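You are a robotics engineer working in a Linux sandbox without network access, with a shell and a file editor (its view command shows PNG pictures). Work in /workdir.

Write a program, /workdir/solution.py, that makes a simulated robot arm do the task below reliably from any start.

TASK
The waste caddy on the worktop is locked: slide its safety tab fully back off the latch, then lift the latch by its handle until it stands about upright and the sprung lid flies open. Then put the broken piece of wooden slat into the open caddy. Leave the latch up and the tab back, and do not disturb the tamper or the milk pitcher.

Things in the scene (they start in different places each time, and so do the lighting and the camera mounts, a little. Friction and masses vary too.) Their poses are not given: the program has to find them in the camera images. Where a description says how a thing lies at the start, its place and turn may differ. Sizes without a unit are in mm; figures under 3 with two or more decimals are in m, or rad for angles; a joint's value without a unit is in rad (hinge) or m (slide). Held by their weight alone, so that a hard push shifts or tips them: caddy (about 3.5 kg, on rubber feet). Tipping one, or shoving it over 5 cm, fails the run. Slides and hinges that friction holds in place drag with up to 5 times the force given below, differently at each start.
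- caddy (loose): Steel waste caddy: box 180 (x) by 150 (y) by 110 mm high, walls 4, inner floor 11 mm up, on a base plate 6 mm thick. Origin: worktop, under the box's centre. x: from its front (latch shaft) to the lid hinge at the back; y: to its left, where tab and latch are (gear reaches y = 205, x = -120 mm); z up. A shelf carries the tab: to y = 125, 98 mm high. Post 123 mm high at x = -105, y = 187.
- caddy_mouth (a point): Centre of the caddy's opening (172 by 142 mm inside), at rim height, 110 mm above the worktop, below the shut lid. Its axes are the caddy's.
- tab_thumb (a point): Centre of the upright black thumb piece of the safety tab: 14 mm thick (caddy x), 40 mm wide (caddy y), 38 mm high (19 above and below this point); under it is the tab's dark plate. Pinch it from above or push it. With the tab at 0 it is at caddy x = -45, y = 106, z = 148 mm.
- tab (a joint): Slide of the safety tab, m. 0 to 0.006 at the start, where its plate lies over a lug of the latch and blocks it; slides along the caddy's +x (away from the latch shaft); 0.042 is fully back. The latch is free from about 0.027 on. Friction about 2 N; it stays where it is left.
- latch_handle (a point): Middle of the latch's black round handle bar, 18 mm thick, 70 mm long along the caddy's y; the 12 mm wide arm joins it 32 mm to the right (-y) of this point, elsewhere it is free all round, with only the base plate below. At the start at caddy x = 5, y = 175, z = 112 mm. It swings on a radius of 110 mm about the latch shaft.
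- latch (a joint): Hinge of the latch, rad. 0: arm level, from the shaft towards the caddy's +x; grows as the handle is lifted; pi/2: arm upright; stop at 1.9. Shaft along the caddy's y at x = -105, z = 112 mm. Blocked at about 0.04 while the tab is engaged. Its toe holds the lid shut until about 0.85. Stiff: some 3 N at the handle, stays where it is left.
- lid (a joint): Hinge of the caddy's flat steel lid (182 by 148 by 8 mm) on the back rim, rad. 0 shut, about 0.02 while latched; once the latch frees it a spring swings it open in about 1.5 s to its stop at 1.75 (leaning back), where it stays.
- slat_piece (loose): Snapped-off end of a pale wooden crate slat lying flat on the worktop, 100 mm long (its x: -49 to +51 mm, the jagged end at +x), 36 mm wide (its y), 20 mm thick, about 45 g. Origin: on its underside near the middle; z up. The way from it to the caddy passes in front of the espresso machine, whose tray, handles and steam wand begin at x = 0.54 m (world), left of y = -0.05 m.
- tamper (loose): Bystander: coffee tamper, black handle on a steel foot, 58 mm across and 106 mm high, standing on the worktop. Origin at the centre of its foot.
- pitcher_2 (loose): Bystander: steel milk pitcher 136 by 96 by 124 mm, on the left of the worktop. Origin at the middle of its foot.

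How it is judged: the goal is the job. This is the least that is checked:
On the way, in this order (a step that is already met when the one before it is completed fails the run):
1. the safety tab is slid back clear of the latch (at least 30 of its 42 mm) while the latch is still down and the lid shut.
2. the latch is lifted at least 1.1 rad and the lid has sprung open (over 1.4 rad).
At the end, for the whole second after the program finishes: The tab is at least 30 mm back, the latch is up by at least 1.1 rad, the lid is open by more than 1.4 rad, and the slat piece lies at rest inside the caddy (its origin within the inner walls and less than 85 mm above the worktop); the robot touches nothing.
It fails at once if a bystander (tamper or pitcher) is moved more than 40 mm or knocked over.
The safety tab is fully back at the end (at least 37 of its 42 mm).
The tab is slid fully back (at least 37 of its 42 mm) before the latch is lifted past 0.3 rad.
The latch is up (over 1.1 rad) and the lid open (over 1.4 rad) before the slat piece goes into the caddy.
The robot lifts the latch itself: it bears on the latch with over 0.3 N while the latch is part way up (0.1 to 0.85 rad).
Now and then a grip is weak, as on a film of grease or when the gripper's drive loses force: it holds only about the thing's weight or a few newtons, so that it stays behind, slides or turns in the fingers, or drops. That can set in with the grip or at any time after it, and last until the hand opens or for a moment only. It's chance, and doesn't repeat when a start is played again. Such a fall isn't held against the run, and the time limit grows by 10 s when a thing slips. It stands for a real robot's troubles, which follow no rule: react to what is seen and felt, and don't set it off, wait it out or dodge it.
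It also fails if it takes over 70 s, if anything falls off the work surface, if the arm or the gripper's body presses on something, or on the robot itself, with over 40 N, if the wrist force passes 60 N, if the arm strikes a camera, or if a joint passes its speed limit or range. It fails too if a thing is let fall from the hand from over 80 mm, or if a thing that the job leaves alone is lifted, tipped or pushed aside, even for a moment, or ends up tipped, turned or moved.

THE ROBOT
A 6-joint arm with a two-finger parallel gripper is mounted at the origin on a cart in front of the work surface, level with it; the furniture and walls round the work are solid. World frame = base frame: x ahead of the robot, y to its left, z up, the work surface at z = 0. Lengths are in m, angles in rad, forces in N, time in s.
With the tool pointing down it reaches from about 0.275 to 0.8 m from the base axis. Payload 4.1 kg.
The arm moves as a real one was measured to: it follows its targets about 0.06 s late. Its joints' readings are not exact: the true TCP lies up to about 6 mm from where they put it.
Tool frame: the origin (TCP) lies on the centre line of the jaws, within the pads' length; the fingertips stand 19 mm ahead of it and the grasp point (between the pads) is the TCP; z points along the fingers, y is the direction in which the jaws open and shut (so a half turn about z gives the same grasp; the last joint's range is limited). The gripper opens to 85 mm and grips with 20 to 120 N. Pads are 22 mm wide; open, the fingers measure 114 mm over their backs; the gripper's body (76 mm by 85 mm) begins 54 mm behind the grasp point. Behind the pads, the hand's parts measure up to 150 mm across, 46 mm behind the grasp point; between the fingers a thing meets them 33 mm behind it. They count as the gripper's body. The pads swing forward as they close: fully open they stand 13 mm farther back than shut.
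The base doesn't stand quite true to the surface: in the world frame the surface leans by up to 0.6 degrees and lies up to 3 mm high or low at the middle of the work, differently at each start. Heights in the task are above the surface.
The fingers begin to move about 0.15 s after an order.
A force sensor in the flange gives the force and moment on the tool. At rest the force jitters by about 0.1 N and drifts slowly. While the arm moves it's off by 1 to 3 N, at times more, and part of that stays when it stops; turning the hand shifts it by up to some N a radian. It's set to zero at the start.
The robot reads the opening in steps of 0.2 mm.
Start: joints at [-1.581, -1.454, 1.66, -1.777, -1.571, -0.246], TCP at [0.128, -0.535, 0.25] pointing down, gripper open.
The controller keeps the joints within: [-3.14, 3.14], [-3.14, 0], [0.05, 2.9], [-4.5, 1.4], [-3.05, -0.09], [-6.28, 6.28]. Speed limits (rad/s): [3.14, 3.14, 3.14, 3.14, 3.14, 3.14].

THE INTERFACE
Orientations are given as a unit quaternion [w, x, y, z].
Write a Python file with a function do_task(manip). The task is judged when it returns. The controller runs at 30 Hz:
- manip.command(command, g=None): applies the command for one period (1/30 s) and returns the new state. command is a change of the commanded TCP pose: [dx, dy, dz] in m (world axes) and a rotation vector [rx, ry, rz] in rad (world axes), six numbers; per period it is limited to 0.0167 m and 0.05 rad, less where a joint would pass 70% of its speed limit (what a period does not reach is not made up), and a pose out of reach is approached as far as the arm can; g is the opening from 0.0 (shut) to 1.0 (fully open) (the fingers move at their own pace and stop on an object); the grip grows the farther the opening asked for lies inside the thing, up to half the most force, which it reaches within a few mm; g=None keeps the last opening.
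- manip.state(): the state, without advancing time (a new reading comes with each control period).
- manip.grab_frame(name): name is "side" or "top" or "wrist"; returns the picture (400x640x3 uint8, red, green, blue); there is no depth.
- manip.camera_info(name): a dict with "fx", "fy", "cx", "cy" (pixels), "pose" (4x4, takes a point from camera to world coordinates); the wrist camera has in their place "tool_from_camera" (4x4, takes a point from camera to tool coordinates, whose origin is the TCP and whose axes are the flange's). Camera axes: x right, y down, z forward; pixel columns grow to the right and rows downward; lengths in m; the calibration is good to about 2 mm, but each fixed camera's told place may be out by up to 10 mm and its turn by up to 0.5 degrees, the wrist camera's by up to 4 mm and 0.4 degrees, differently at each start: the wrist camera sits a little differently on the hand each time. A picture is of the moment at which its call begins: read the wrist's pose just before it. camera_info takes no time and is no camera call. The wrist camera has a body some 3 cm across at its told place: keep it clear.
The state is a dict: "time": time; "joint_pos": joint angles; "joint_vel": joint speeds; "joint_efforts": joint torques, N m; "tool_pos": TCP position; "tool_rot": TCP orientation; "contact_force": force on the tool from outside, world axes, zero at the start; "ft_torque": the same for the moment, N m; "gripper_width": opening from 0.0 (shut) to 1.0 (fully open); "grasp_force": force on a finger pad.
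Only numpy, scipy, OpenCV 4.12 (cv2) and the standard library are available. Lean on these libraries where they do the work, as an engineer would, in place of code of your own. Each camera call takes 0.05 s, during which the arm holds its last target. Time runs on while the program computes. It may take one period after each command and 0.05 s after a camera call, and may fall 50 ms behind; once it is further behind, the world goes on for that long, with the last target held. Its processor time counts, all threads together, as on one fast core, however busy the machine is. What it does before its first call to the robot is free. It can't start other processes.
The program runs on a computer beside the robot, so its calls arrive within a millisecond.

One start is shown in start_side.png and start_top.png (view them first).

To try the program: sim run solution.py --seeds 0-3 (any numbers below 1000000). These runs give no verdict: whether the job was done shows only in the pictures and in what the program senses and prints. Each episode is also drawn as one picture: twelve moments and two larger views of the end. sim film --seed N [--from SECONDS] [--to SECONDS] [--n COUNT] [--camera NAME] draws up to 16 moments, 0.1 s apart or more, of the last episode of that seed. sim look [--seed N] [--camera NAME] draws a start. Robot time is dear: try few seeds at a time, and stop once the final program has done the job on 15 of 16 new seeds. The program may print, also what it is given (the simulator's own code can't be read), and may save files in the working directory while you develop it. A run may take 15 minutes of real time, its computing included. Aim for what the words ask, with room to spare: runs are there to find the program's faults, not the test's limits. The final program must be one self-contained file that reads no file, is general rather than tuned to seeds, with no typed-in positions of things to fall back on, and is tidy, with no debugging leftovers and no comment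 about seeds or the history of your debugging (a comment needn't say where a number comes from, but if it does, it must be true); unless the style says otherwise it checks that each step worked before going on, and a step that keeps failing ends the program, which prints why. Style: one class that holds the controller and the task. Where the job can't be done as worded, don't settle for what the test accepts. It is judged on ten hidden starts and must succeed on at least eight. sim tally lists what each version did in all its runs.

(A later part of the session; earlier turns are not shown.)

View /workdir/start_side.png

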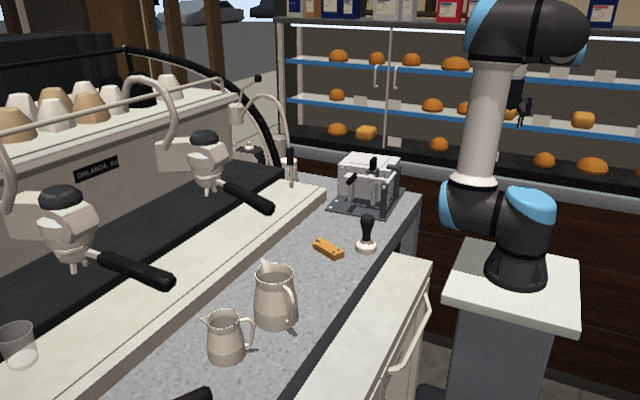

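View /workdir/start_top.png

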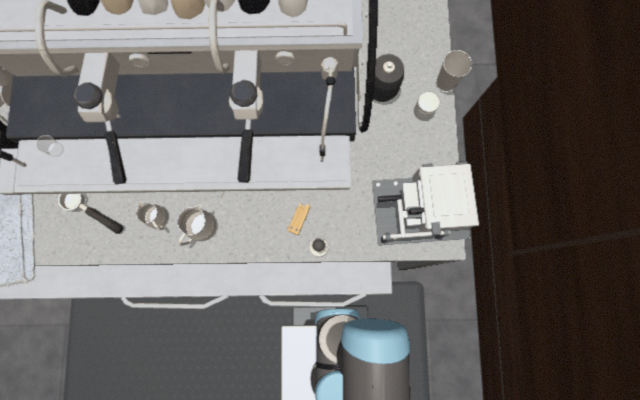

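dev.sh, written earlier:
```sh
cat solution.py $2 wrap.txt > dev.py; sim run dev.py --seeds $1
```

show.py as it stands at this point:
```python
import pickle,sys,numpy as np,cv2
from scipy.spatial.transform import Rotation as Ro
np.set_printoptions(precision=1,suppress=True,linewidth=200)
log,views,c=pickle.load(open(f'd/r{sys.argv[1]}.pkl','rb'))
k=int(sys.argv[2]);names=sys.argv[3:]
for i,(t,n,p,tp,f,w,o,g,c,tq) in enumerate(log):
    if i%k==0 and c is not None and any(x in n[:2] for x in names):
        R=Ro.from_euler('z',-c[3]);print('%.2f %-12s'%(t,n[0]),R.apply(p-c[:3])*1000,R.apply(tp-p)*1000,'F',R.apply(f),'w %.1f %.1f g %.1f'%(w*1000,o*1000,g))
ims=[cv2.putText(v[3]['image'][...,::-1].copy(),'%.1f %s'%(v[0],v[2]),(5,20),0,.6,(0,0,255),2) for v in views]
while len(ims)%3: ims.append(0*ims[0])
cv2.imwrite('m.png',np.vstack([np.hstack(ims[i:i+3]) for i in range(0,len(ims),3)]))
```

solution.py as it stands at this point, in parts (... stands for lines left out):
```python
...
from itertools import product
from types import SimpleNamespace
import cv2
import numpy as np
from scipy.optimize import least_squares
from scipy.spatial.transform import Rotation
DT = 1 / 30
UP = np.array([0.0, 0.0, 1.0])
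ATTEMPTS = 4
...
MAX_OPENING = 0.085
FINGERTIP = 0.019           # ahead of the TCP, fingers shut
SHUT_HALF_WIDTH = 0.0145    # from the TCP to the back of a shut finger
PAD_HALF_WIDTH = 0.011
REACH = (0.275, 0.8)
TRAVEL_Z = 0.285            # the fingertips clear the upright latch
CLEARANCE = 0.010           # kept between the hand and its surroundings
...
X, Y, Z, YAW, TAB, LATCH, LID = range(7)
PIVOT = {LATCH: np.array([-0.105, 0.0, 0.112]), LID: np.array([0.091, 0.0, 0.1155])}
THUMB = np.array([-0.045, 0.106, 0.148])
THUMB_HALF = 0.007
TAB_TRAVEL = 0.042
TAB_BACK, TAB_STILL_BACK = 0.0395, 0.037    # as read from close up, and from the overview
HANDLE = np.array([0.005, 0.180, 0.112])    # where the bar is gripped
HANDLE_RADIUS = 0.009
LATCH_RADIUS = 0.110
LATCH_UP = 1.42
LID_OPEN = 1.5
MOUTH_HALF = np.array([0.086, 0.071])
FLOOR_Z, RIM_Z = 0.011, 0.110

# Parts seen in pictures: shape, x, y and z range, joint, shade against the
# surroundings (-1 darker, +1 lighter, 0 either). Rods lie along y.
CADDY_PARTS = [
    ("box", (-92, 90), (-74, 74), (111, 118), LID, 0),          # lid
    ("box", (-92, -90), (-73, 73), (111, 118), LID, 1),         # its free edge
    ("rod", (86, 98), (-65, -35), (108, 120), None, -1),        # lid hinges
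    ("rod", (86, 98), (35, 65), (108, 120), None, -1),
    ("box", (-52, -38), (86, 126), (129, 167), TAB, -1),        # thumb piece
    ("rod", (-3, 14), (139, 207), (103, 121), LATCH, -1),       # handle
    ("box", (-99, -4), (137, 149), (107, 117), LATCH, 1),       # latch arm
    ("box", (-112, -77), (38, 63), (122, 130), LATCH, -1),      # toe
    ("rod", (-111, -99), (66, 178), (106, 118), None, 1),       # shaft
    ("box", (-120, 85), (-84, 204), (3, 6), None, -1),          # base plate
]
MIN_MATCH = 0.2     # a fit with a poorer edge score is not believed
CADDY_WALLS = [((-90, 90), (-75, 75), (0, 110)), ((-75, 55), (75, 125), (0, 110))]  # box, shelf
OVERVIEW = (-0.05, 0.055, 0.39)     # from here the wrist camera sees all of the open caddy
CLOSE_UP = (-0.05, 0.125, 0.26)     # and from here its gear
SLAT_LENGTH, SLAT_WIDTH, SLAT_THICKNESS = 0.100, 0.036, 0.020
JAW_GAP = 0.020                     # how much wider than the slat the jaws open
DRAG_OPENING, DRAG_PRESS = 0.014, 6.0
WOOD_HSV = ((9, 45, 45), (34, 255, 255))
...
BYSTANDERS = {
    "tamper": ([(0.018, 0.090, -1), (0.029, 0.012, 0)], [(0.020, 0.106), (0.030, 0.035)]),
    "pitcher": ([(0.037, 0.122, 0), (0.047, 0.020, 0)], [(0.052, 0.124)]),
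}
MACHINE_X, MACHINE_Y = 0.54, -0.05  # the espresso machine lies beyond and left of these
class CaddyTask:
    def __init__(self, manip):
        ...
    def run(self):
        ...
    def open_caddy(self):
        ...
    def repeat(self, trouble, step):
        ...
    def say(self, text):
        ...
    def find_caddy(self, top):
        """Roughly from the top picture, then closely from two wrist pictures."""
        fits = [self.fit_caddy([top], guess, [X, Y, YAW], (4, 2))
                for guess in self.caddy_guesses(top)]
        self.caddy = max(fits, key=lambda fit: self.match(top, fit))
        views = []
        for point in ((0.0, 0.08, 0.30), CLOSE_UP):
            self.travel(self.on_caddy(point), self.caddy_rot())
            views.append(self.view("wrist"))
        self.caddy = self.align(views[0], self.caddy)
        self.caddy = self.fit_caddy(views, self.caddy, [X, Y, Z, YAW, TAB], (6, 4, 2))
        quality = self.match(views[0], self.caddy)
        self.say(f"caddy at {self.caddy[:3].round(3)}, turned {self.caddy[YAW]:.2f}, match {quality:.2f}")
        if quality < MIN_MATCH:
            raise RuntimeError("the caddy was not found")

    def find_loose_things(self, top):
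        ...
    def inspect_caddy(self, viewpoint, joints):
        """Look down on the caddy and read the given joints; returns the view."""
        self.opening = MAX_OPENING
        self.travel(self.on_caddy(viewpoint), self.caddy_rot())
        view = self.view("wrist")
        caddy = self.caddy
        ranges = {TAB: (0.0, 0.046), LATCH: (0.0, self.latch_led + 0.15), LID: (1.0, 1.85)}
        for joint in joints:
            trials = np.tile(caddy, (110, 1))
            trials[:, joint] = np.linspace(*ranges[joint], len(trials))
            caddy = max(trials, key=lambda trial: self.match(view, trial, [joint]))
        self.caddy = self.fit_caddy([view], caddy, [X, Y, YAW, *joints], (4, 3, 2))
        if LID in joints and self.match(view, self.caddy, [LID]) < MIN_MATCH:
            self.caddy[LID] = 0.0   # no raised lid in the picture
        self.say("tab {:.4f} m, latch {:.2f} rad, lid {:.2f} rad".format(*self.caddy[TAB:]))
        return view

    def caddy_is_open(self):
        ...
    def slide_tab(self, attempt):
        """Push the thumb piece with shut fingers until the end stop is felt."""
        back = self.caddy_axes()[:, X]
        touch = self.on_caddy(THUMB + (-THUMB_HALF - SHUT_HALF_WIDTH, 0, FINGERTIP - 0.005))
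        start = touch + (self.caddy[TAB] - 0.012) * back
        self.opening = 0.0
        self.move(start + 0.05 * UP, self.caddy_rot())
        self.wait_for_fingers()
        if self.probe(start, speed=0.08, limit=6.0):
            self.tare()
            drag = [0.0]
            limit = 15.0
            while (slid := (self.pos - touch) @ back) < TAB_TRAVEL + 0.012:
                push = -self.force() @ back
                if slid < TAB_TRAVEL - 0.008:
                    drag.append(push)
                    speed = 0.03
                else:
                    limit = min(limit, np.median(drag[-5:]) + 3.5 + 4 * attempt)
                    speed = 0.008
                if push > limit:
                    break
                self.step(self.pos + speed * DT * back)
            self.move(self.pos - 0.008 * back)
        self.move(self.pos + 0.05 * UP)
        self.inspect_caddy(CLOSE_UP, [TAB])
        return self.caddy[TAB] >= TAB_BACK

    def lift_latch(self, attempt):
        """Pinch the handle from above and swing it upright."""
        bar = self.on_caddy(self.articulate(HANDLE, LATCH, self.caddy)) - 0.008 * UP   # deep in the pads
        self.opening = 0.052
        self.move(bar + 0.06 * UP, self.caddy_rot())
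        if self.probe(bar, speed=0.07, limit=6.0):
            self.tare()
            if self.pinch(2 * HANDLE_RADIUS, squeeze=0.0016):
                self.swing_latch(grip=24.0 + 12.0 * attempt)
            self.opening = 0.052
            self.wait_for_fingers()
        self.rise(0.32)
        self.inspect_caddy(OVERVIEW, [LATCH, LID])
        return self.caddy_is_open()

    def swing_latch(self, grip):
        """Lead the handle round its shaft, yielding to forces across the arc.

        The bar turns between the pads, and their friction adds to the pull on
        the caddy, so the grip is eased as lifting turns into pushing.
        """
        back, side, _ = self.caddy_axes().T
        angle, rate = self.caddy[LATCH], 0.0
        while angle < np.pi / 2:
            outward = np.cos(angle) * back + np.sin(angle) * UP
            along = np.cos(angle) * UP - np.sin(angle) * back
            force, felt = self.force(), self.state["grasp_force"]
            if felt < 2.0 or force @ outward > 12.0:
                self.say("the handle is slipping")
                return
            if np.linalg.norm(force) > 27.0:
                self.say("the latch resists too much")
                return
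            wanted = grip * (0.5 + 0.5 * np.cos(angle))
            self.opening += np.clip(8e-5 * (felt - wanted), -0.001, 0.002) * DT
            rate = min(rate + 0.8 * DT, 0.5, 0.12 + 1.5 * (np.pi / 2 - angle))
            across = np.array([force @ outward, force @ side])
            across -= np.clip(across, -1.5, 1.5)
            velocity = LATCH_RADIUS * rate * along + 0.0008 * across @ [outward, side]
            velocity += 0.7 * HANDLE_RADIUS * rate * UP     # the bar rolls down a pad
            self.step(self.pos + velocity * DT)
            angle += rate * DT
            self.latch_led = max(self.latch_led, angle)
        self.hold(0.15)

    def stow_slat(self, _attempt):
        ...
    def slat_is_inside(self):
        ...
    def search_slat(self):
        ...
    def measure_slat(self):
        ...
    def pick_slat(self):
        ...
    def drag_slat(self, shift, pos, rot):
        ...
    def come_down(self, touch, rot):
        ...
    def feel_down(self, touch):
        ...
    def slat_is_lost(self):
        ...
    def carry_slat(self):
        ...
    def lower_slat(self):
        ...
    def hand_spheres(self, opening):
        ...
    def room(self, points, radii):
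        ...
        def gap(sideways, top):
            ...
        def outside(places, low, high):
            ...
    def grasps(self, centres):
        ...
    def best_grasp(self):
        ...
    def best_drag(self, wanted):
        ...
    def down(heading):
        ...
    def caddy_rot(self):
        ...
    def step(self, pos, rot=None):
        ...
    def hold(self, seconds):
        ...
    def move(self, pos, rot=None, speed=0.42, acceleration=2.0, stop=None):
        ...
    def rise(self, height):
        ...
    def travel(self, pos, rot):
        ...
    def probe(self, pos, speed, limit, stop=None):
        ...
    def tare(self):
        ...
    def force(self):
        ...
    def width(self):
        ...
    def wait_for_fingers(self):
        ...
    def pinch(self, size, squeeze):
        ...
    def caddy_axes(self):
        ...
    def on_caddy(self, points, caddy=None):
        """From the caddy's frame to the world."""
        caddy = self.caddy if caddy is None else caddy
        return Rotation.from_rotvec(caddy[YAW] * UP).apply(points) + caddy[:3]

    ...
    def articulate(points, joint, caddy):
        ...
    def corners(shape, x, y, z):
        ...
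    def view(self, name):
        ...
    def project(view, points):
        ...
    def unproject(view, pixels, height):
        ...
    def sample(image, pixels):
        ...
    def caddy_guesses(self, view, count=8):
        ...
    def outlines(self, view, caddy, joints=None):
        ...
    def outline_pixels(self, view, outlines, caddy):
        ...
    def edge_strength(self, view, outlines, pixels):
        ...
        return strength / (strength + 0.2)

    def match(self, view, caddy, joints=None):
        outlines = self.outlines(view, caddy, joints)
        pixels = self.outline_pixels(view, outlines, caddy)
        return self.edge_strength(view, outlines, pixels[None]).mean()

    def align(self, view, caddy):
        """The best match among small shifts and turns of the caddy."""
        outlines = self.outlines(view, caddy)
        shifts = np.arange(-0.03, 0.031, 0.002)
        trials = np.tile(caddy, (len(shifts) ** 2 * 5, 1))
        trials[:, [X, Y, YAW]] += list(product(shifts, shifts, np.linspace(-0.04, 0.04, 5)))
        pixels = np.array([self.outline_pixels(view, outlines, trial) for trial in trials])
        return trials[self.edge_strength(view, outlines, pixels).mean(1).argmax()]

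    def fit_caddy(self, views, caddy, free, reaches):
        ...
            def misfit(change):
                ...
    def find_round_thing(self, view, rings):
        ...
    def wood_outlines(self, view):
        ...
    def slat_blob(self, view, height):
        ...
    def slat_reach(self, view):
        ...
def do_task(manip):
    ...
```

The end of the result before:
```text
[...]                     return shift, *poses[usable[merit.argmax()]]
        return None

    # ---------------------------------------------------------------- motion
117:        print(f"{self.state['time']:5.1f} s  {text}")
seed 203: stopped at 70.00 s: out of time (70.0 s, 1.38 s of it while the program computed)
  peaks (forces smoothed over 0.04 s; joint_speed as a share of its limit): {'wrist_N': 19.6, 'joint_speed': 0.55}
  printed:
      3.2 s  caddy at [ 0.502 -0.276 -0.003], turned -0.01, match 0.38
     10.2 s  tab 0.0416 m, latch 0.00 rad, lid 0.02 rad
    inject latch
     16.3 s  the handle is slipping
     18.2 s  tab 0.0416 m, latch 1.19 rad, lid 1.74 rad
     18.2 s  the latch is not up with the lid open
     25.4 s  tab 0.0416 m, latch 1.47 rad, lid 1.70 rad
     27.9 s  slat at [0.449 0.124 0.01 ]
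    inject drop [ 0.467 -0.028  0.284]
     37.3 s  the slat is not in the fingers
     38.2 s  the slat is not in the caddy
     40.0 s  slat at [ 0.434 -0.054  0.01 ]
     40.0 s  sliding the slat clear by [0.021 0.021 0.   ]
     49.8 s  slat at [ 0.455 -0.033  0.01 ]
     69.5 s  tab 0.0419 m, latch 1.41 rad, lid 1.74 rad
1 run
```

```bash
cd /workdir; ls -t d/r* | head -2; sim film --seed 203 --from 18 --to 25.5 --n 16 --camera wrist;  cp pics/$(ls -t pics | head -1) z.png
```

View /workdir/z.png

```text
d/r0.2378_0.0632.pkl
d/r0.2471_0.0284.pkl
picture: /workdir/pics/part_3_203.png
```

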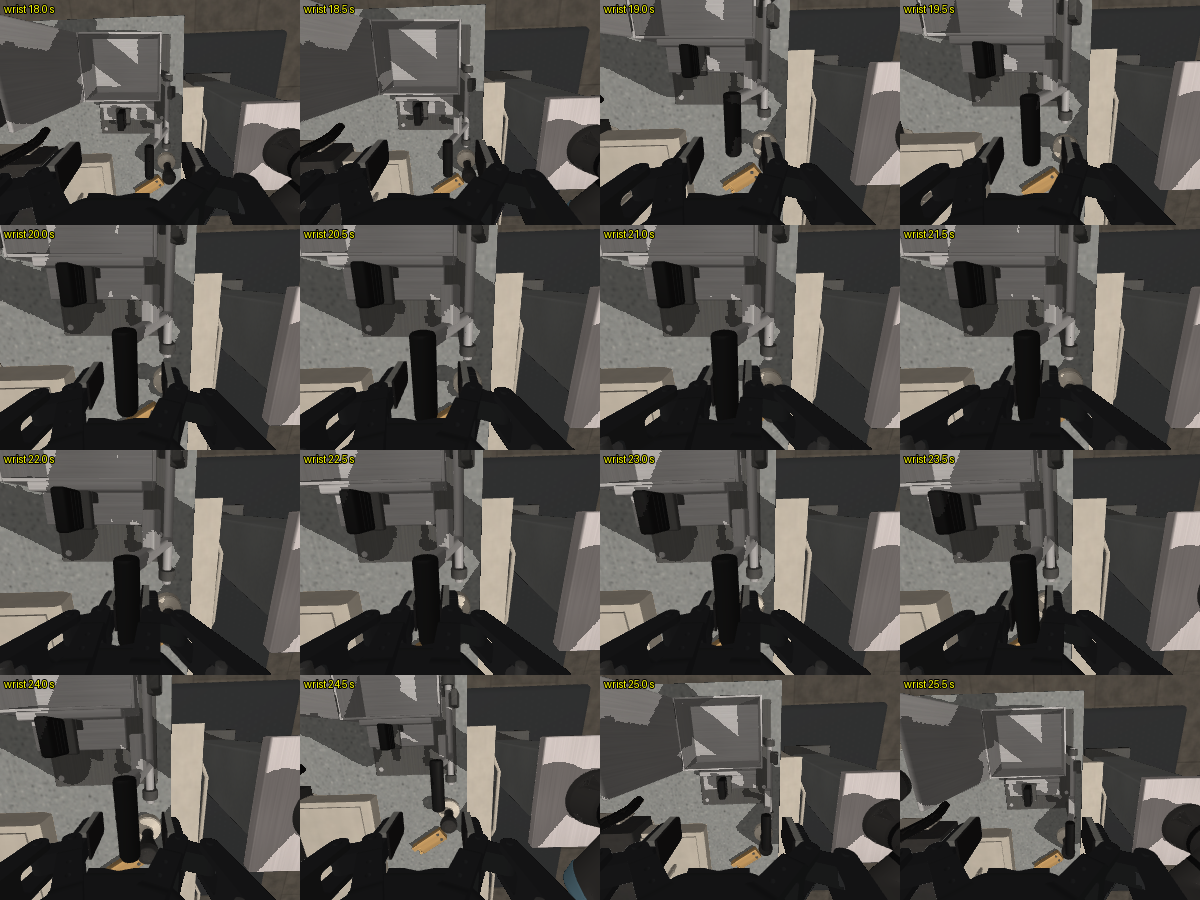

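```bash
cd /workdir; cat > pr.txt <<'E'

_sw=CaddyTask.swing_latch;_wf=CaddyTask.wait_for_fingers
def sw(s,*a,**k):
    s.view('side');s.view('wrist');_sw(s,*a,**k);s.view('side');s.view('wrist');s.opening=.052;s.hold(.8);s.view('side');s.view('wrist')
CaddyTask.swing_latch=sw
E
cat fc.txt nolat.txt pr.txt > fd.txt; sed -i "s/CaddyTask.stow_slat=lambda s,a: True/CaddyTask.stow_slat=lambda s,a: True/; s/'swing_latch' in n/('swing_latch' in n)/" fd.txt; sh dev.sh 203 fd.txt | grep -v drawn; python3 show.py 0.2378_0.0632 3 swing_latch | tail -32; cat > cmp.py <<'E'
import pickle,cv2,numpy as np,sys
log,V,c=pickle.load(open(f'd/r{sys.argv[1]}.pkl','rb'))
S=[cv2.cvtColor(v[3]['image'],7) for v in V if v[1]=='side'][-3:];W=[cv2.cvtColor(v[3]['image'],7) for v in V if v[2]=='sw' and v[1]=='wrist'][-3:]
f=lambda a,b:cv2.resize(np.dstack([a,a,b])[70:230,290:450],None,fx=5,fy=5,interpolation=cv2.INTER_CUBIC)
w=cv2.resize((255*(np.dstack([W[1],W[1],W[2]])/255)**.6).astype('u1'),(1600,1000))[:700]
cv2.imwrite('z.png',np.vstack([np.hstack([f(S[0],S[2]),f(S[1],S[2])]),w]))
E
python3 cmp.py 0.2378_0.0632
```

View /workdir/z.png

```text
seed 203: ran (28.93 s, 1.32 s of it while the program computed)
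  peaks (forces smoothed over 0.04 s; joint_speed as a share of its limit): {'wrist_N': 16.24, 'joint_speed': 0.34}
  printed:
      3.2 s  caddy at [ 0.502 -0.275 -0.003], turned -0.01, match 0.38
     10.1 s  tab 0.0415 m, latch 0.00 rad, lid 0.02 rad
    inject latch
     16.4 s  the handle is slipping
     19.2 s  tab 0.0415 m, latch 1.19 rad, lid 1.74 rad
     19.2 s  the latch is not up with the lid open
     27.3 s  tab 0.0415 m, latch 1.47 rad, lid 1.70 rad
     27.3 s  done
    moved mm {'tamper': [-3.0, -1.0], 'pitcher': [0.0, -1.0]} caddy [-4.9  2.3 40.6]
    key 0.2378_0.0632
1 run
14.82 swing_latch  [ -5.1 179.9 156.7] [ 1.   0.3 -3.1] F [  3.2   1.8 -10. ] w 17.0 17.0 g 27.8
14.92 swing_latch  [ -7.7 179.9 161.9] [ 1.2  0.3 -3. ] F [ 4.1  1.2 -9.4] w 17.0 17.1 g 25.9
15.02 swing_latch  [-10.5 179.9 167. ] [ 1.3  0.4 -2.9] F [ 4.1  1.6 -8.7] w 17.2 17.1 g 24.3
15.12 swing_latch  [-13.5 179.9 171.9] [ 1.5  0.4 -2.8] F [ 4.8  2.5 -8.6] w 17.2 17.1 g 23.1
15.22 swing_latch  [-16.8 180.  176.6] [ 1.7  0.3 -2.6] F [ 5.2  2.  -8.7] w 17.2 17.1 g 22.3
15.32 swing_latch  [-20.3 180.1 181.2] [ 1.8  0.4 -2.5] F [ 6.4  2.7 -8.2] w 17.2 17.1 g 21.8
15.42 swing_latch  [-23.9 180.2 185.6] [ 2.   0.3 -2.4] F [ 6.9  2.5 -6.4] w 17.2 17.1 g 21.5
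15.52 swing_latch  [-27.8 180.2 189.8] [ 2.2  0.3 -2.2] F [ 6.8  2.1 -6.6] w 17.2 17.1 g 21.1
15.62 swing_latch  [-31.9 180.3 193.8] [ 2.3  0.3 -2. ] F [ 8.2  2.7 -5.9] w 17.2 17.1 g 20.8
15.72 swing_latch  [-36.2 180.4 197.6] [ 2.5  0.3 -1.9] F [ 8.3  2.2 -5.6] w 17.2 17.1 g 20.4
15.82 swing_latch  [-40.6 180.5 201.2] [ 2.6  0.3 -1.7] F [ 9.2  2.7 -3.8] w 17.2 17.1 g 20.1
15.92 swing_latch  [-45.1 180.5 204.6] [ 2.8  0.2 -1.5] F [ 8.7  2.9 -3.4] w 17.2 17.2 g 19.7
16.02 swing_latch  [-49.9 180.6 207.7] [ 2.9  0.2 -1.3] F [ 9.6  2.5 -2.7] w 17.2 17.2 g 19.3
16.12 swing_latch  [-54.7 180.7 210.6] [ 3.   0.2 -1.1] F [10.6  2.9 -1.3] w 17.2 17.2 g 18.9
16.22 swing_latch  [-59.6 180.8 213.4] [ 3.1  0.2 -0.9] F [ 9.9  2.3 -1.1] w 17.2 30.0 g 18.4
16.32 swing_latch  [-64.7 180.9 215.9] [ 3.2  0.2 -0.8] F [9.8 2.8 0.1] w 17.2 30.0 g 17.9
22.87 swing_latch  [-62.5 180.  206.5] [ 0.5 -0.1  0. ] F [ 2.9 -0.1  0.3] w 17.0 16.4 g 30.7
22.97 swing_latch  [-63.8 180.  207.1] [ 1.1 -0.  -0.2] F [ 7.9 -0.7 -3.5] w 17.0 16.5 g 30.6
23.07 swing_latch  [-66. 180. 208.] [ 1.6 -0.  -0.4] F [ 8.6 -1.7 -6.2] w 17.0 16.5 g 30.5
23.17 swing_latch  [-69.1 180.  209.2] [ 2.1 -0.  -0.5] F [ 9.8 -0.7 -4.8] w 17.0 16.6 g 30.4
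23.27 swing_latch  [-73.1 180.  210.6] [ 2.4 -0.  -0.7] F [ 8.7 -1.1 -6.8] w 17.0 16.7 g 30.2
23.37 swing_latch  [-78.  180.  211.9] [ 2.6  0.1 -0.9] F [  7.3  -2.1 -11.3] w 17.0 16.7 g 29.9
23.47 swing_latch  [-82.9 180.  212.6] [ 2.4  0.1 -0.8] F [  6.1  -1.4 -12.2] w 17.0 16.8 g 30.4
23.57 swing_latch  [-87.1 180.  212.8] [ 2.   0.2 -0.6] F [  6.6  -0.5 -14. ] w 17.0 16.9 g 31.0
23.67 swing_latch  [-90.8 180.  212.6] [ 1.7  0.3 -0.5] F [  6.6  -0.6 -13. ] w 17.0 16.9 g 32.0
23.77 swing_latch  [-94.  180.  212.3] [ 1.6  0.2 -0.3] F [ 8.2 -0.4 -8.8] w 17.0 17.0 g 32.9
23.87 swing_latch  [-96.6 180.  212.4] [1.9 0.2 0. ] F [ 9.7  3.2 -0.4] w 17.0 17.1 g 30.5
23.97 swing_latch  [-98.9 180.1 212.7] [1.9 0.1 0.3] F [10.3  2.2  1.9] w 17.2 17.2 g 27.0
24.07 swing_latch  [-100.8  180.2  213. ] [1.8 0.  0.5] F [10.3  2.9  4.9] w 17.4 17.3 g 24.0
24.17 swing_latch  [-102.5  180.2  213.3] [ 1.7 -0.   0.6] F [10.2  1.4  4.6] w 17.4 17.3 g 21.8
24.27 swing_latch  [-103.9  180.2  213.7] [ 1.6 -0.   0.6] F [9.7 1.7 5.4] w 17.4 17.3 g 20.4
24.37 hold         [-103.9  180.2  213.7] [ 0.9 -0.1  0.7] F [9.8 1.1 4.6] w 17.4 17.3 g 19.5
```

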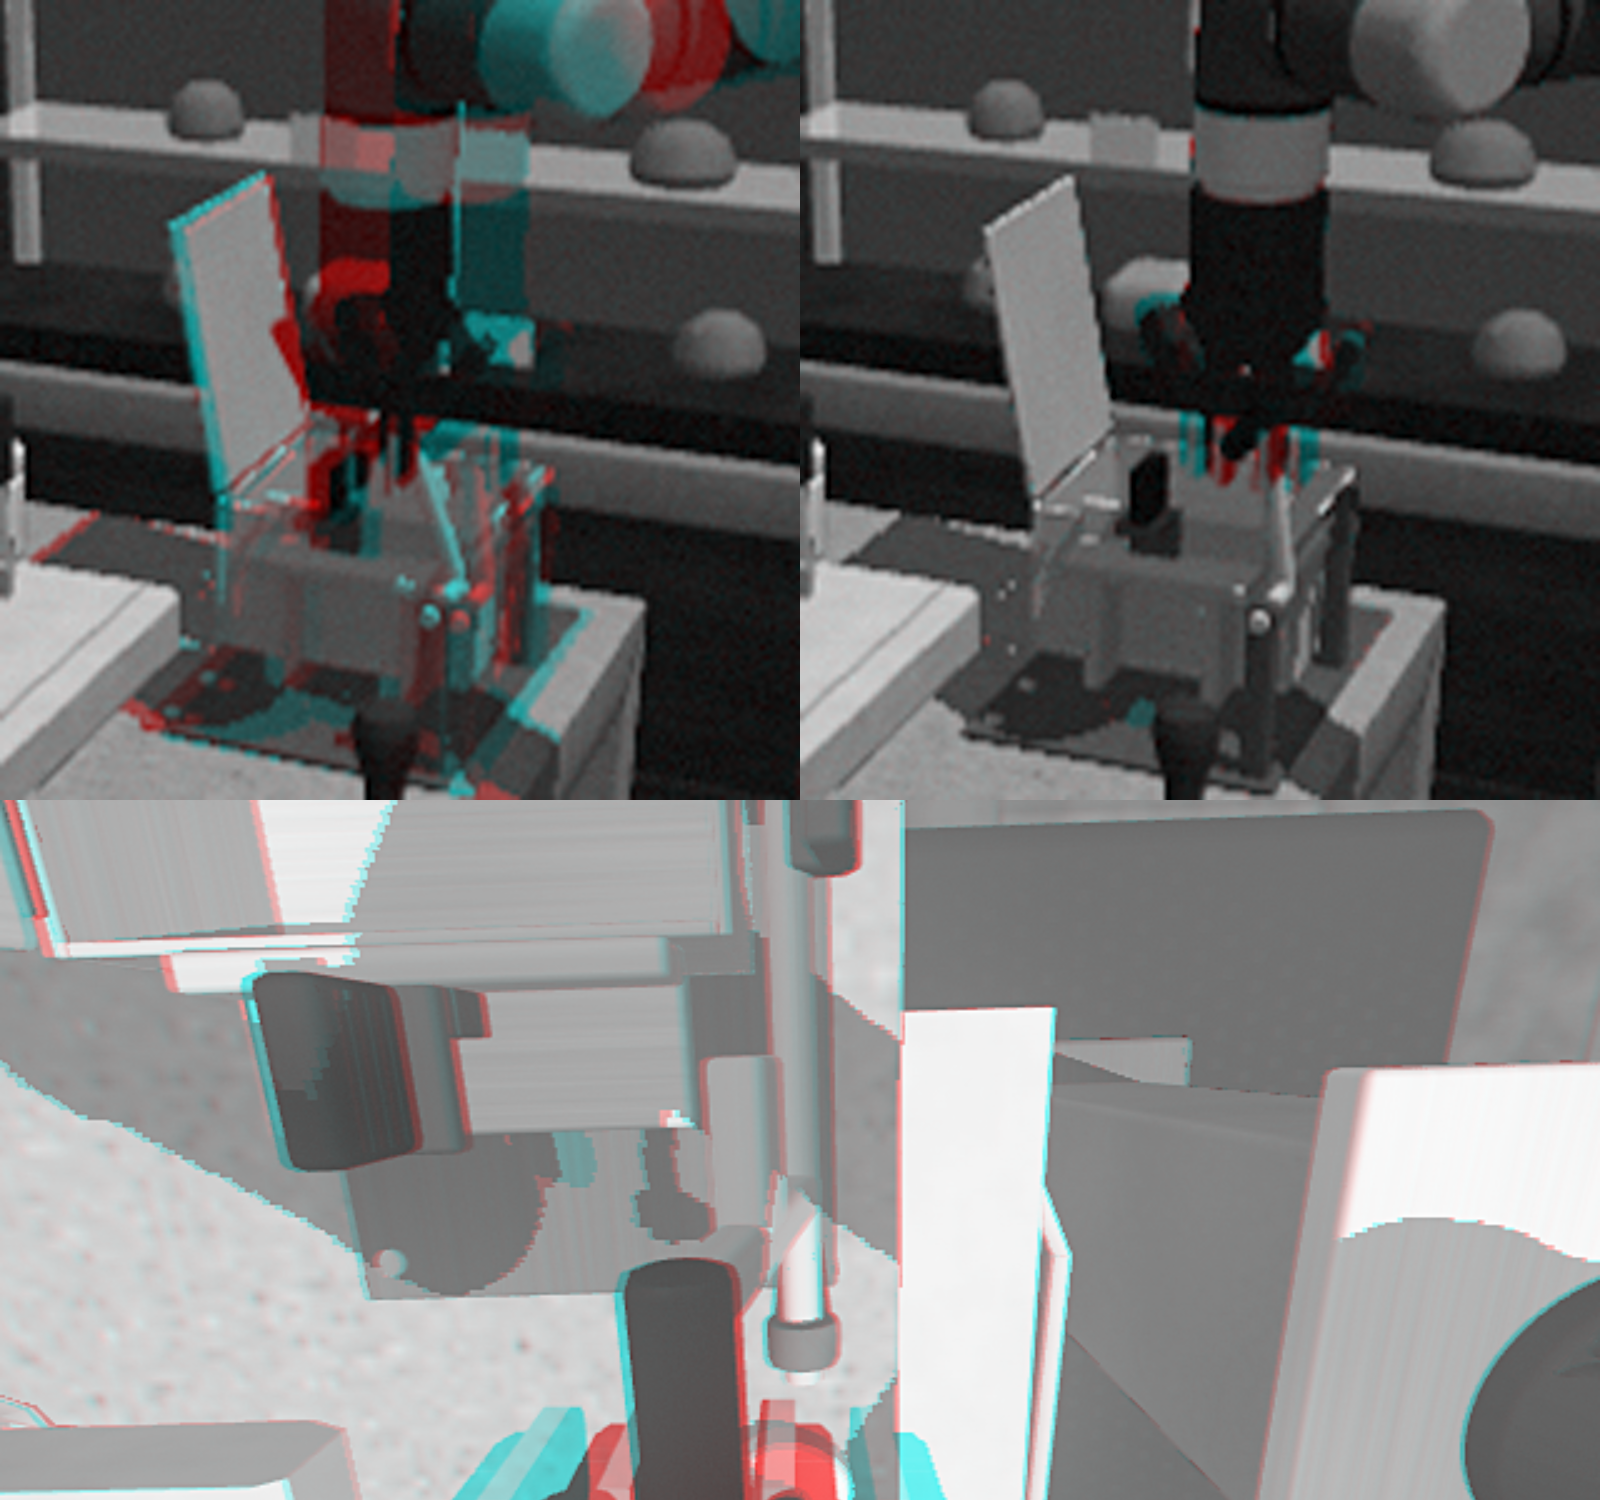

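```bash
cd /workdir; cat edh.py - > ed9.py <<'E'
rep('''        the caddy, so the grip is eased as lifting turns into pushing.
''','''        the caddy, so the grip is eased as lifting turns into pushing. Near the
        top the hand bears towards the shaft, to keep the caddy on its feet.
''')
between("            wanted = grip *","            across -=",'''            excess = felt - LIGHT_GRIP - (grip - LIGHT_GRIP) * np.cos(angle) ** 2
            self.opening += np.clip(1e-4 * excess, -0.001, 0.002) * DT
            rate = min(rate + 0.8 * DT, 0.5, 0.12 + 1.5 * (np.pi / 2 - angle))
            bearing = np.interp(angle, (0.85, 1.2), (0.0, 6.0))
            across = np.array([force @ outward - bearing, force @ side])
''')
rep("force @ outward > 12.0","force @ outward > 16.0")
rep("0.0008 * across","0.001 * across")
rep("velocity += 0.7 * HANDLE_RADIUS","velocity += 0.6 * HANDLE_RADIUS")
rep("squeeze=0.0016):","squeeze=0.0007 + 0.0009 * np.cos(self.caddy[LATCH]) ** 2):")
rep("""            if self.pinch(2 * HANDLE_RADIUS, squeeze=0.0007 + 0.0009 * np.cos(self.caddy[LATCH]) ** 2):""","""            squeeze = 0.0008 + 0.0008 * np.cos(self.caddy[LATCH]) ** 2
            if self.pinch(2 * HANDLE_RADIUS, squeeze):""")
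rep("LATCH_RADIUS = 0.110\n","LIGHT_GRIP = 12.0\nLATCH_RADIUS = 0.110\n")
between("        caddy = self.caddy\n        ranges","        self.caddy = self.fit_caddy([view], caddy",'''        caddy = self.scan_joints(view, self.caddy, joints)
        if LATCH in joints:     # pulling on the latch can shift the caddy
            caddy = self.scan_joints(view, self.align(view, caddy, 0.012, 0.1), joints)
''')
rep("self.align(views[0], self.caddy)","self.align(views[0], self.caddy, 0.03, 0.04)")
between("    def align(self","        pixels = np.array([self.outline_pixels",'''    def scan_joints(self, view, caddy, joints):
        """The best match over the range of each joint in turn."""
        ranges = {TAB: (0.0, 0.046), LATCH: (0.0, self.latch_led + 0.15), LID: (1.0, 1.85)}
        for joint in joints:
            trials = np.tile(caddy, (100, 1))
            trials[:, joint] = np.linspace(*ranges[joint], len(trials))
            caddy = max(trials, key=lambda trial: self.match(view, trial, [joint]))
        return caddy

    def align(self, view, caddy, shift, turn):
        """The best match among shifts and turns of the caddy up to the given sizes."""
        outlines = self.outlines(view, caddy)
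        shifts = np.arange(-shift, shift + 0.001, 0.002)
        changes = list(product(shifts, shifts, np.arange(-turn, turn + 0.01, 0.02)))
        trials = np.tile(caddy, (len(changes), 1))
        trials[:, [X, Y, YAW]] += changes
''')
open('solution.py','w').write(s)
E
python3 ed9.py; python3 - < re.py.txt;  sh dev.sh 203 fd.txt | grep -v drawn; python3 show.py 0.2378_0.0632 4 swing_latch | tail -25;  sh dev.sh 202 nolat.txt | grep -v drawn; python3 show.py 0.2757_0.0450 6 swing_latch
```

```text
0.2752  |  0.1  0.2  -2  41.5 0.00 0.02 (0.48 0.23) | -1.5  0.4  -2  41.4 1.54 1.74 (0.51 0.39) | -1.4  0.5  -2  41.4 1.55 1.74 (0.53 0.42)
0.2417  |  0.6  0.0   1  41.9 0.00 0.02 (0.50 0.31) | -2.0  0.1   0  42.5 1.55 1.75 (0.47 0.49) | -2.1  0.1   0  42.7 1.54 1.75 (0.48 0.48)
0.2701  |  0.3  0.0  -0  41.3 0.00 0.02 (0.46 0.26) | -4.2 -0.4  21  42.8 1.49 1.75 (0.50 0.45) | -4.7  1.2  18  42.8 1.49 1.75 (0.54 0.47)
0.2473  |  0.3  0.1   1  41.5 0.00 0.02 (0.47 0.27) | -0.2  0.7   7  42.2 1.56 1.75 (0.41 0.48) | -0.3  0.9   6  42.1 1.56 1.75 (0.40 0.49)
0.2416  |  0.2  0.3  -0  41.1 0.00 0.02 (0.53 0.32) | -1.3  0.4   8  41.6 1.54 1.74 (0.54 0.57) | -1.3  0.2   9  41.8 1.53 1.74 (0.54 0.56)
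0.2757  |  0.2 -0.2  -2  42.0 0.00 0.02 (0.48 0.25) | -5.1 -0.4   7  43.2 1.50 1.76 (0.51 0.47) | -4.8  0.5  11  43.2 1.50 1.75 (0.56 0.48)
0.2526  |  0.5  0.1   2  40.9 0.00 0.02 (0.50 0.27) | -3.7 -0.3  21  41.9 1.50 1.74 (0.43 0.56) | -4.1  0.7  18  41.9 1.50 1.74 (0.44 0.57)
0.2503  |  0.5  0.2   1  40.9 0.00 0.02 (0.45 0.26) | -1.9 -0.2   0  41.5 1.55 1.74 (0.46 0.51) | -1.8  1.1   5  42.4 1.54 1.74 (0.48 0.52)
0.2427  |  0.2  0.0  -1  41.9 0.00 0.02 (0.48 0.32) | -1.1  0.1  -3  42.1 1.56 1.74 (0.50 0.34) | -0.9  0.1  -2  42.0 1.56 1.74 (0.50 0.35)
0.2438  |  0.2 -0.0  -2  41.6 0.00 0.02 (0.50 0.23) | -2.0  0.3  -2  41.8 1.55 1.75 (0.52 0.41)
0.2329  |  0.2  0.1  -1  41.4 0.00 0.02 (0.48 0.23) | -0.7  0.6   3  41.7 0.34 0.00 (0.53 0.42) | -1.9  0.6  -3  42.5 1.59 1.74 (0.47 0.48) | -2.1  0.7  -3  42.6 1.59 1.74 (0.46 0.47)
0.2471  |  0.3  0.1   0  42.1 0.00 0.02 (0.49 0.32) |  1.8  1.4   6  40.7 0.79 0.00 (0.50 0.39) | -1.4  0.1  -3  42.9 1.57 1.76 (0.49 0.51) | -1.5  0.2  -3  43.1 1.57 1.76 (0.49 0.51)
0.2378  | -0.0  0.1  -1  41.5 0.00 0.02 (0.47 0.24) | -1.1  0.0   3  42.4 1.18 1.74 (0.47 0.37) | -12.6  2.3  35  42.4 1.41 1.75 (0.42 0.32)
seed 203: ran (29.56 s, 1.94 s of it while the program computed)
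  peaks (forces smoothed over 0.04 s; joint_speed as a share of its limit): {'wrist_N': 16.25, 'joint_speed': 0.34}
  printed:
      3.2 s  caddy at [ 0.502 -0.275 -0.003], turned -0.01, match 0.38
     10.1 s  tab 0.0416 m, latch 0.00 rad, lid 0.02 rad
    inject latch
     16.5 s  the handle is slipping
     19.3 s  tab 0.0416 m, latch 1.21 rad, lid 1.74 rad
     19.3 s  the latch is not up with the lid open
     27.6 s  tab 0.0416 m, latch 1.57 rad, lid 1.74 rad
     27.6 s  done
    moved mm {'tamper': [-3.0, 0.0], 'pitcher': [0.0, 0.0]} caddy [-0.4  0.   2.5]
    key 0.2378_0.0632
1 run
14.76 swing_latch  [ -3.5 179.9 152.8] [ 1.   0.3 -3.1] F [ 4.1  1.4 -9.1] w 17.2 17.1 g 23.9
14.89 swing_latch  [ -6.8 179.9 159.8] [ 1.2  0.3 -2.9] F [ 5.   1.3 -8. ] w 17.2 17.1 g 21.9
15.03 swing_latch  [-10.5 179.9 166.5] [ 1.5  0.4 -2.8] F [ 5.5  2.2 -8. ] w 17.2 17.1 g 21.0
15.16 swing_latch  [-14.6 180.  172.9] [ 1.7  0.3 -2.6] F [ 6.7  2.2 -7.6] w 17.2 17.2 g 20.6
15.29 swing_latch  [-19.1 180.1 179. ] [ 2.   0.3 -2.4] F [ 7.4  3.  -6.7] w 17.2 17.2 g 20.2
15.43 swing_latch  [-23.9 180.2 184.9] [ 2.2  0.3 -2.2] F [ 8.2  2.  -5.2] w 17.2 17.2 g 19.7
15.56 swing_latch  [-29.  180.3 190.5] [ 2.4  0.3 -2. ] F [ 8.4  2.4 -5. ] w 17.2 17.2 g 19.0
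15.69 swing_latch  [-34.6 180.5 195.7] [ 2.6  0.2 -1.7] F [ 9.6  2.5 -4.4] w 17.2 17.2 g 18.2
15.82 swing_latch  [-40.4 180.6 200.5] [ 2.8  0.2 -1.5] F [ 9.9  2.9 -1.4] w 17.4 17.2 g 17.5
15.96 swing_latch  [-46.5 180.7 204.9] [ 3.   0.2 -1.2] F [10.3  2.3 -0.9] w 17.4 17.3 g 16.8
16.09 swing_latch  [-52.9 180.8 208.9] [ 3.2  0.1 -0.9] F [11.7  3.1  1.1] w 17.4 17.3 g 16.1
16.23 swing_latch  [-59.5 181.  212.4] [ 3.4  0.1 -0.5] F [11.9  2.5  3. ] w 17.4 17.3 g 15.4
16.36 swing_latch  [-66.3 181.1 215.6] [ 3.5  0.  -0.3] F [12.1  1.9  5.4] w 17.4 30.0 g 14.8
23.30 swing_latch  [-65.1 180.  207.1] [ 0.9 -0.1  0.2] F [ 6.6 -0.5 -0.4] w 17.4 17.1 g 14.9
23.43 swing_latch  [-67.6 180.  207.8] [ 1.7 -0.   0. ] F [ 9.4  0.1 -0.1] w 17.4 17.1 g 15.0
23.57 swing_latch  [-71.6 180.  209.1] [ 2.4 -0.  -0.1] F [10.2  1.7  1.6] w 17.4 17.1 g 15.1
23.70 swing_latch  [-77.  180.  210.9] [ 3.   0.  -0.1] F [10.2  1.5  2.1] w 17.4 17.1 g 15.1
23.83 swing_latch  [-83.3 180.1 212.7] [3.1 0.1 0.1] F [10.   2.9  3.3] w 17.4 17.2 g 15.1
23.97 swing_latch  [-88.6 180.2 213.8] [2.7 0.  0.4] F [9.8 2.4 4.8] w 17.4 17.2 g 15.0
24.10 swing_latch  [-93.  180.4 214.6] [ 2.5 -0.1  0.6] F [10.1  2.3  6.9] w 17.4 17.2 g 15.1
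24.23 swing_latch  [-96.5 180.4 215.1] [ 2.2 -0.1  0.7] F [9.8 1.9 7.6] w 17.4 17.3 g 15.0
24.37 swing_latch  [-99.4 180.5 215.5] [ 2.  -0.1  0.8] F [9.4 1.7 7.3] w 17.4 17.3 g 15.0
24.50 swing_latch  [-101.8  180.6  215.7] [ 1.8 -0.1  0.8] F [9.2 1.8 8.1] w 17.4 17.3 g 15.0
24.63 swing_latch  [-103.7  180.6  215.9] [ 1.7 -0.1  0.9] F [9.2 2.1 7.6] w 17.4 17.4 g 14.9
24.77 hold         [-103.7  180.6  215.9] [ 1.  -0.1  1. ] F [9.  1.7 8. ] w 17.4 17.4 g 14.1
seed 202: ran (21.17 s, 1.57 s of it while the program computed)
  peaks (forces smoothed over 0.04 s; joint_speed as a share of its limit): {'wrist_N': 14.51, 'joint_speed': 0.3}
  printed:
      3.2 s  caddy at [ 0.51  -0.263 -0.007], turned 0.13, match 0.38
      9.9 s  tab 0.0420 m, latch 0.00 rad, lid 0.02 rad
     19.3 s  tab 0.0420 m, latch 1.54 rad, lid 1.75 rad
     19.3 s  done
    moved mm {'tamper': [0.0, 0.0], 'pitcher': [0.0, 0.0]} caddy [-2.3 -0.1 -8.7]
    key 0.2757_0.0450
1 run
13.36 swing_latch  [  4.2 180.  104.6] [-0.1 -0.  -0.4] F [ 1.5 -0.8 -3.6] w 17.0 16.5 g 30.6
13.56 swing_latch  [  4.3 179.9 108.6] [-0.3  0.1 -1.8] F [  2.8  -2.  -10.6] w 17.0 16.6 g 30.4
13.76 swing_latch  [  3.9 179.9 116.3] [-0.1  0.2 -2.8] F [  2.3  -1.9 -12. ] w 17.0 16.7 g 30.1
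13.96 swing_latch  [  2.4 179.8 127.2] [ 0.2  0.2 -3.4] F [  2.6  -1.8 -11.4] w 17.0 16.9 g 29.7
14.16 swing_latch  [ -0.2 179.8 138.4] [ 0.5  0.2 -3.3] F [  3.4  -1.2 -11.4] w 17.0 17.0 g 29.3
14.36 swing_latch  [ -4.  179.8 149.3] [ 0.9  0.2 -3.1] F [  4.6  -0.6 -10.7] w 17.0 17.1 g 25.7
14.56 swing_latch  [ -8.7 179.8 159.8] [ 1.3  0.2 -2.9] F [ 5.8 -0.5 -9.3] w 17.2 17.1 g 22.1
14.76 swing_latch  [-14.4 179.8 169.7] [ 1.7  0.3 -2.6] F [ 6.9  0.5 -7.4] w 17.2 17.1 g 20.8
14.96 swing_latch  [-20.9 179.8 179.1] [ 2.   0.3 -2.3] F [ 9.2  1.1 -6.2] w 17.2 17.2 g 20.2
15.16 swing_latch  [-28.2 179.9 187.9] [ 2.3  0.3 -2.1] F [ 9.5  2.  -5.1] w 17.2 17.2 g 19.3
15.36 swing_latch  [-36.2 180.  195.9] [ 2.5  0.3 -1.8] F [ 9.9  2.1 -3.9] w 17.2 17.2 g 18.2
15.56 swing_latch  [-45.  180.1 203. ] [ 2.9  0.2 -1.4] F [11.5  2.2 -2.1] w 17.4 17.3 g 17.1
15.76 swing_latch  [-54.5 180.3 209.1] [ 3.2  0.1 -0.9] F [11.8  3.2  1.2] w 17.4 17.3 g 16.1
15.96 swing_latch  [-64.4 180.6 214.4] [ 3.5  0.  -0.5] F [12.7  2.3  3.9] w 17.4 17.3 g 15.2
16.16 swing_latch  [-74.7 180.8 218.8] [ 3.6 -0.  -0.1] F [12.7  2.8  6.8] w 17.4 17.3 g 14.2
16.36 swing_latch  [-84.5 181.1 222.1] [ 3.3 -0.1  0.3] F [12.4  2.7  7.8] w 17.4 17.4 g 13.3
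16.56 swing_latch  [-91.8 181.2 224. ] [ 2.7 -0.1  0.6] F [10.7  2.   8.2] w 17.4 17.4 g 12.6
16.76 swing_latch  [-97.2 181.3 225.2] [ 2.2 -0.1  0.7] F [10.   2.2  8.5] w 17.4 17.4 g 12.2
16.96 swing_latch  [-101.3  181.3  225.8] [ 1.9 -0.1  0.8] F [10.   2.   8.2] w 17.4 17.4 g 12.0
17.16 hold         [-103.8  181.4  226.2] [ 1.2 -0.2  0.9] F [9.5 1.2 8.3] w 17.4 17.4 g 11.9
```

```bash
cd /workdir; sed -i 's/+ 3.5 + 4 \* attempt)/+ 3.5 + 10 * attempt)/' solution.py; md5sum solution.py; sim run solution.py --seeds 1000-1007 | grep -v 'drawn\|printed' | tee f1.log
```

```text
b8f3a0f33cfbe902cd041e87538fde55  solution.py
seed 1000: ran (41.44 s, 1.89 s of it while the program computed)
  peaks (forces smoothed over 0.04 s; joint_speed as a share of its limit): {'wrist_N': 16.42, 'joint_speed': 0.51}
      3.2 s  caddy at [ 0.51  -0.288 -0.001], turned -0.02, match 0.41
     10.2 s  tab 0.0415 m, latch 0.00 rad, lid 0.02 rad
     19.6 s  tab 0.0415 m, latch 1.56 rad, lid 1.74 rad
     22.8 s  slat at [0.441 0.231 0.01 ]
     39.8 s  tab 0.0416 m, latch 1.55 rad, lid 1.74 rad
     39.8 s  done
seed 1001: ran (51.11 s, 1.99 s of it while the program computed)
  peaks (forces smoothed over 0.04 s; joint_speed as a share of its limit): {'wrist_N': 14.26, 'joint_speed': 0.57}
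      3.1 s  caddy at [ 0.536 -0.327 -0.005], turned 0.18, match 0.42
     10.6 s  tab 0.0418 m, latch 0.00 rad, lid 0.02 rad
     20.0 s  tab 0.0418 m, latch 1.55 rad, lid 1.74 rad
     23.0 s  slat at [0.477 0.146 0.01 ]
     23.0 s  sliding the slat clear by [-0.03  0.    0.  ]
     33.5 s  slat at [0.447 0.146 0.01 ]
     49.4 s  tab 0.0427 m, latch 1.55 rad, lid 1.75 rad
     49.4 s  done
seed 1002: ran (39.91 s, 1.93 s of it while the program computed)
  peaks (forces smoothed over 0.04 s; joint_speed as a share of its limit): {'wrist_N': 16.69, 'joint_speed': 0.43}
      3.1 s  caddy at [ 0.491 -0.275  0.002], turned 0.03, match 0.38
     10.1 s  tab 0.0419 m, latch 0.00 rad, lid 0.02 rad
     19.5 s  tab 0.0419 m, latch 1.55 rad, lid 1.75 rad
     22.3 s  slat at [0.412 0.151 0.01 ]
     38.2 s  tab 0.0427 m, latch 1.55 rad, lid 1.75 rad
     38.2 s  done
seed 1003: ran (40.44 s, 2.02 s of it while the program computed)
  peaks (forces smoothed over 0.04 s; joint_speed as a share of its limit): {'wrist_N': 14.86, 'joint_speed': 0.32}
      3.1 s  caddy at [ 0.518 -0.311 -0.004], turned 0.12, match 0.40
     10.1 s  tab 0.0415 m, latch 0.00 rad, lid 0.02 rad
     19.5 s  tab 0.0415 m, latch 1.55 rad, lid 1.75 rad
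     22.7 s  slat at [0.451 0.213 0.01 ]
     38.7 s  tab 0.0417 m, latch 1.55 rad, lid 1.75 rad
     38.7 s  done
seed 1004: ran (39.63 s, 1.81 s of it while the program computed)
  peaks (forces smoothed over 0.04 s; joint_speed as a share of its limit): {'wrist_N': 11.55, 'joint_speed': 0.45}
      3.0 s  caddy at [ 0.507 -0.319 -0.001], turned 0.03, match 0.40
      9.9 s  tab 0.0412 m, latch 0.00 rad, lid 0.02 rad
     19.3 s  tab 0.0412 m, latch 1.55 rad, lid 1.74 rad
     22.0 s  slat at [0.423 0.08  0.01 ]
     37.9 s  tab 0.0422 m, latch 1.55 rad, lid 1.74 rad
     37.9 s  done
seed 1005: ran (40.03 s, 1.88 s of it while the program computed)
  peaks (forces smoothed over 0.04 s; joint_speed as a share of its limit): {'wrist_N': 13.49, 'joint_speed': 0.52}
      3.2 s  caddy at [ 0.536 -0.286 -0.004], turned 0.11, match 0.43
     10.0 s  tab 0.0400 m, latch 0.00 rad, lid 0.02 rad
     19.4 s  tab 0.0400 m, latch 1.55 rad, lid 1.74 rad
     22.0 s  slat at [0.462 0.064 0.01 ]
     38.3 s  tab 0.0421 m, latch 1.55 rad, lid 1.75 rad
     38.3 s  done
seed 1006: ran (40.28 s, 1.76 s of it while the program computed)
  peaks (forces smoothed over 0.04 s; joint_speed as a share of its limit): {'wrist_N': 13.37, 'joint_speed': 0.54}
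      3.3 s  caddy at [ 0.56  -0.291 -0.006], turned -0.01, match 0.40
      9.7 s  tab 0.0413 m, latch 0.00 rad, lid 0.02 rad
     19.1 s  tab 0.0413 m, latch 1.56 rad, lid 1.74 rad
     22.3 s  slat at [0.421 0.208 0.01 ]
     38.6 s  tab 0.0416 m, latch 1.55 rad, lid 1.74 rad
     38.6 s  done
seed 1007: ran (41.68 s, 1.83 s of it while the program computed)
  peaks (forces smoothed over 0.04 s; joint_speed as a share of its limit): {'wrist_N': 11.15, 'joint_speed': 0.54}
      3.3 s  caddy at [ 0.565 -0.297 -0.004], turned -0.03, match 0.40
      9.8 s  tab 0.0414 m, latch 0.00 rad, lid 0.02 rad
     19.2 s  tab 0.0414 m, latch 1.56 rad, lid 1.74 rad
     22.1 s  slat at [0.48  0.149 0.01 ]
     40.0 s  tab 0.0417 m, latch 1.56 rad, lid 1.75 rad
     40.0 s  done
8 run
```

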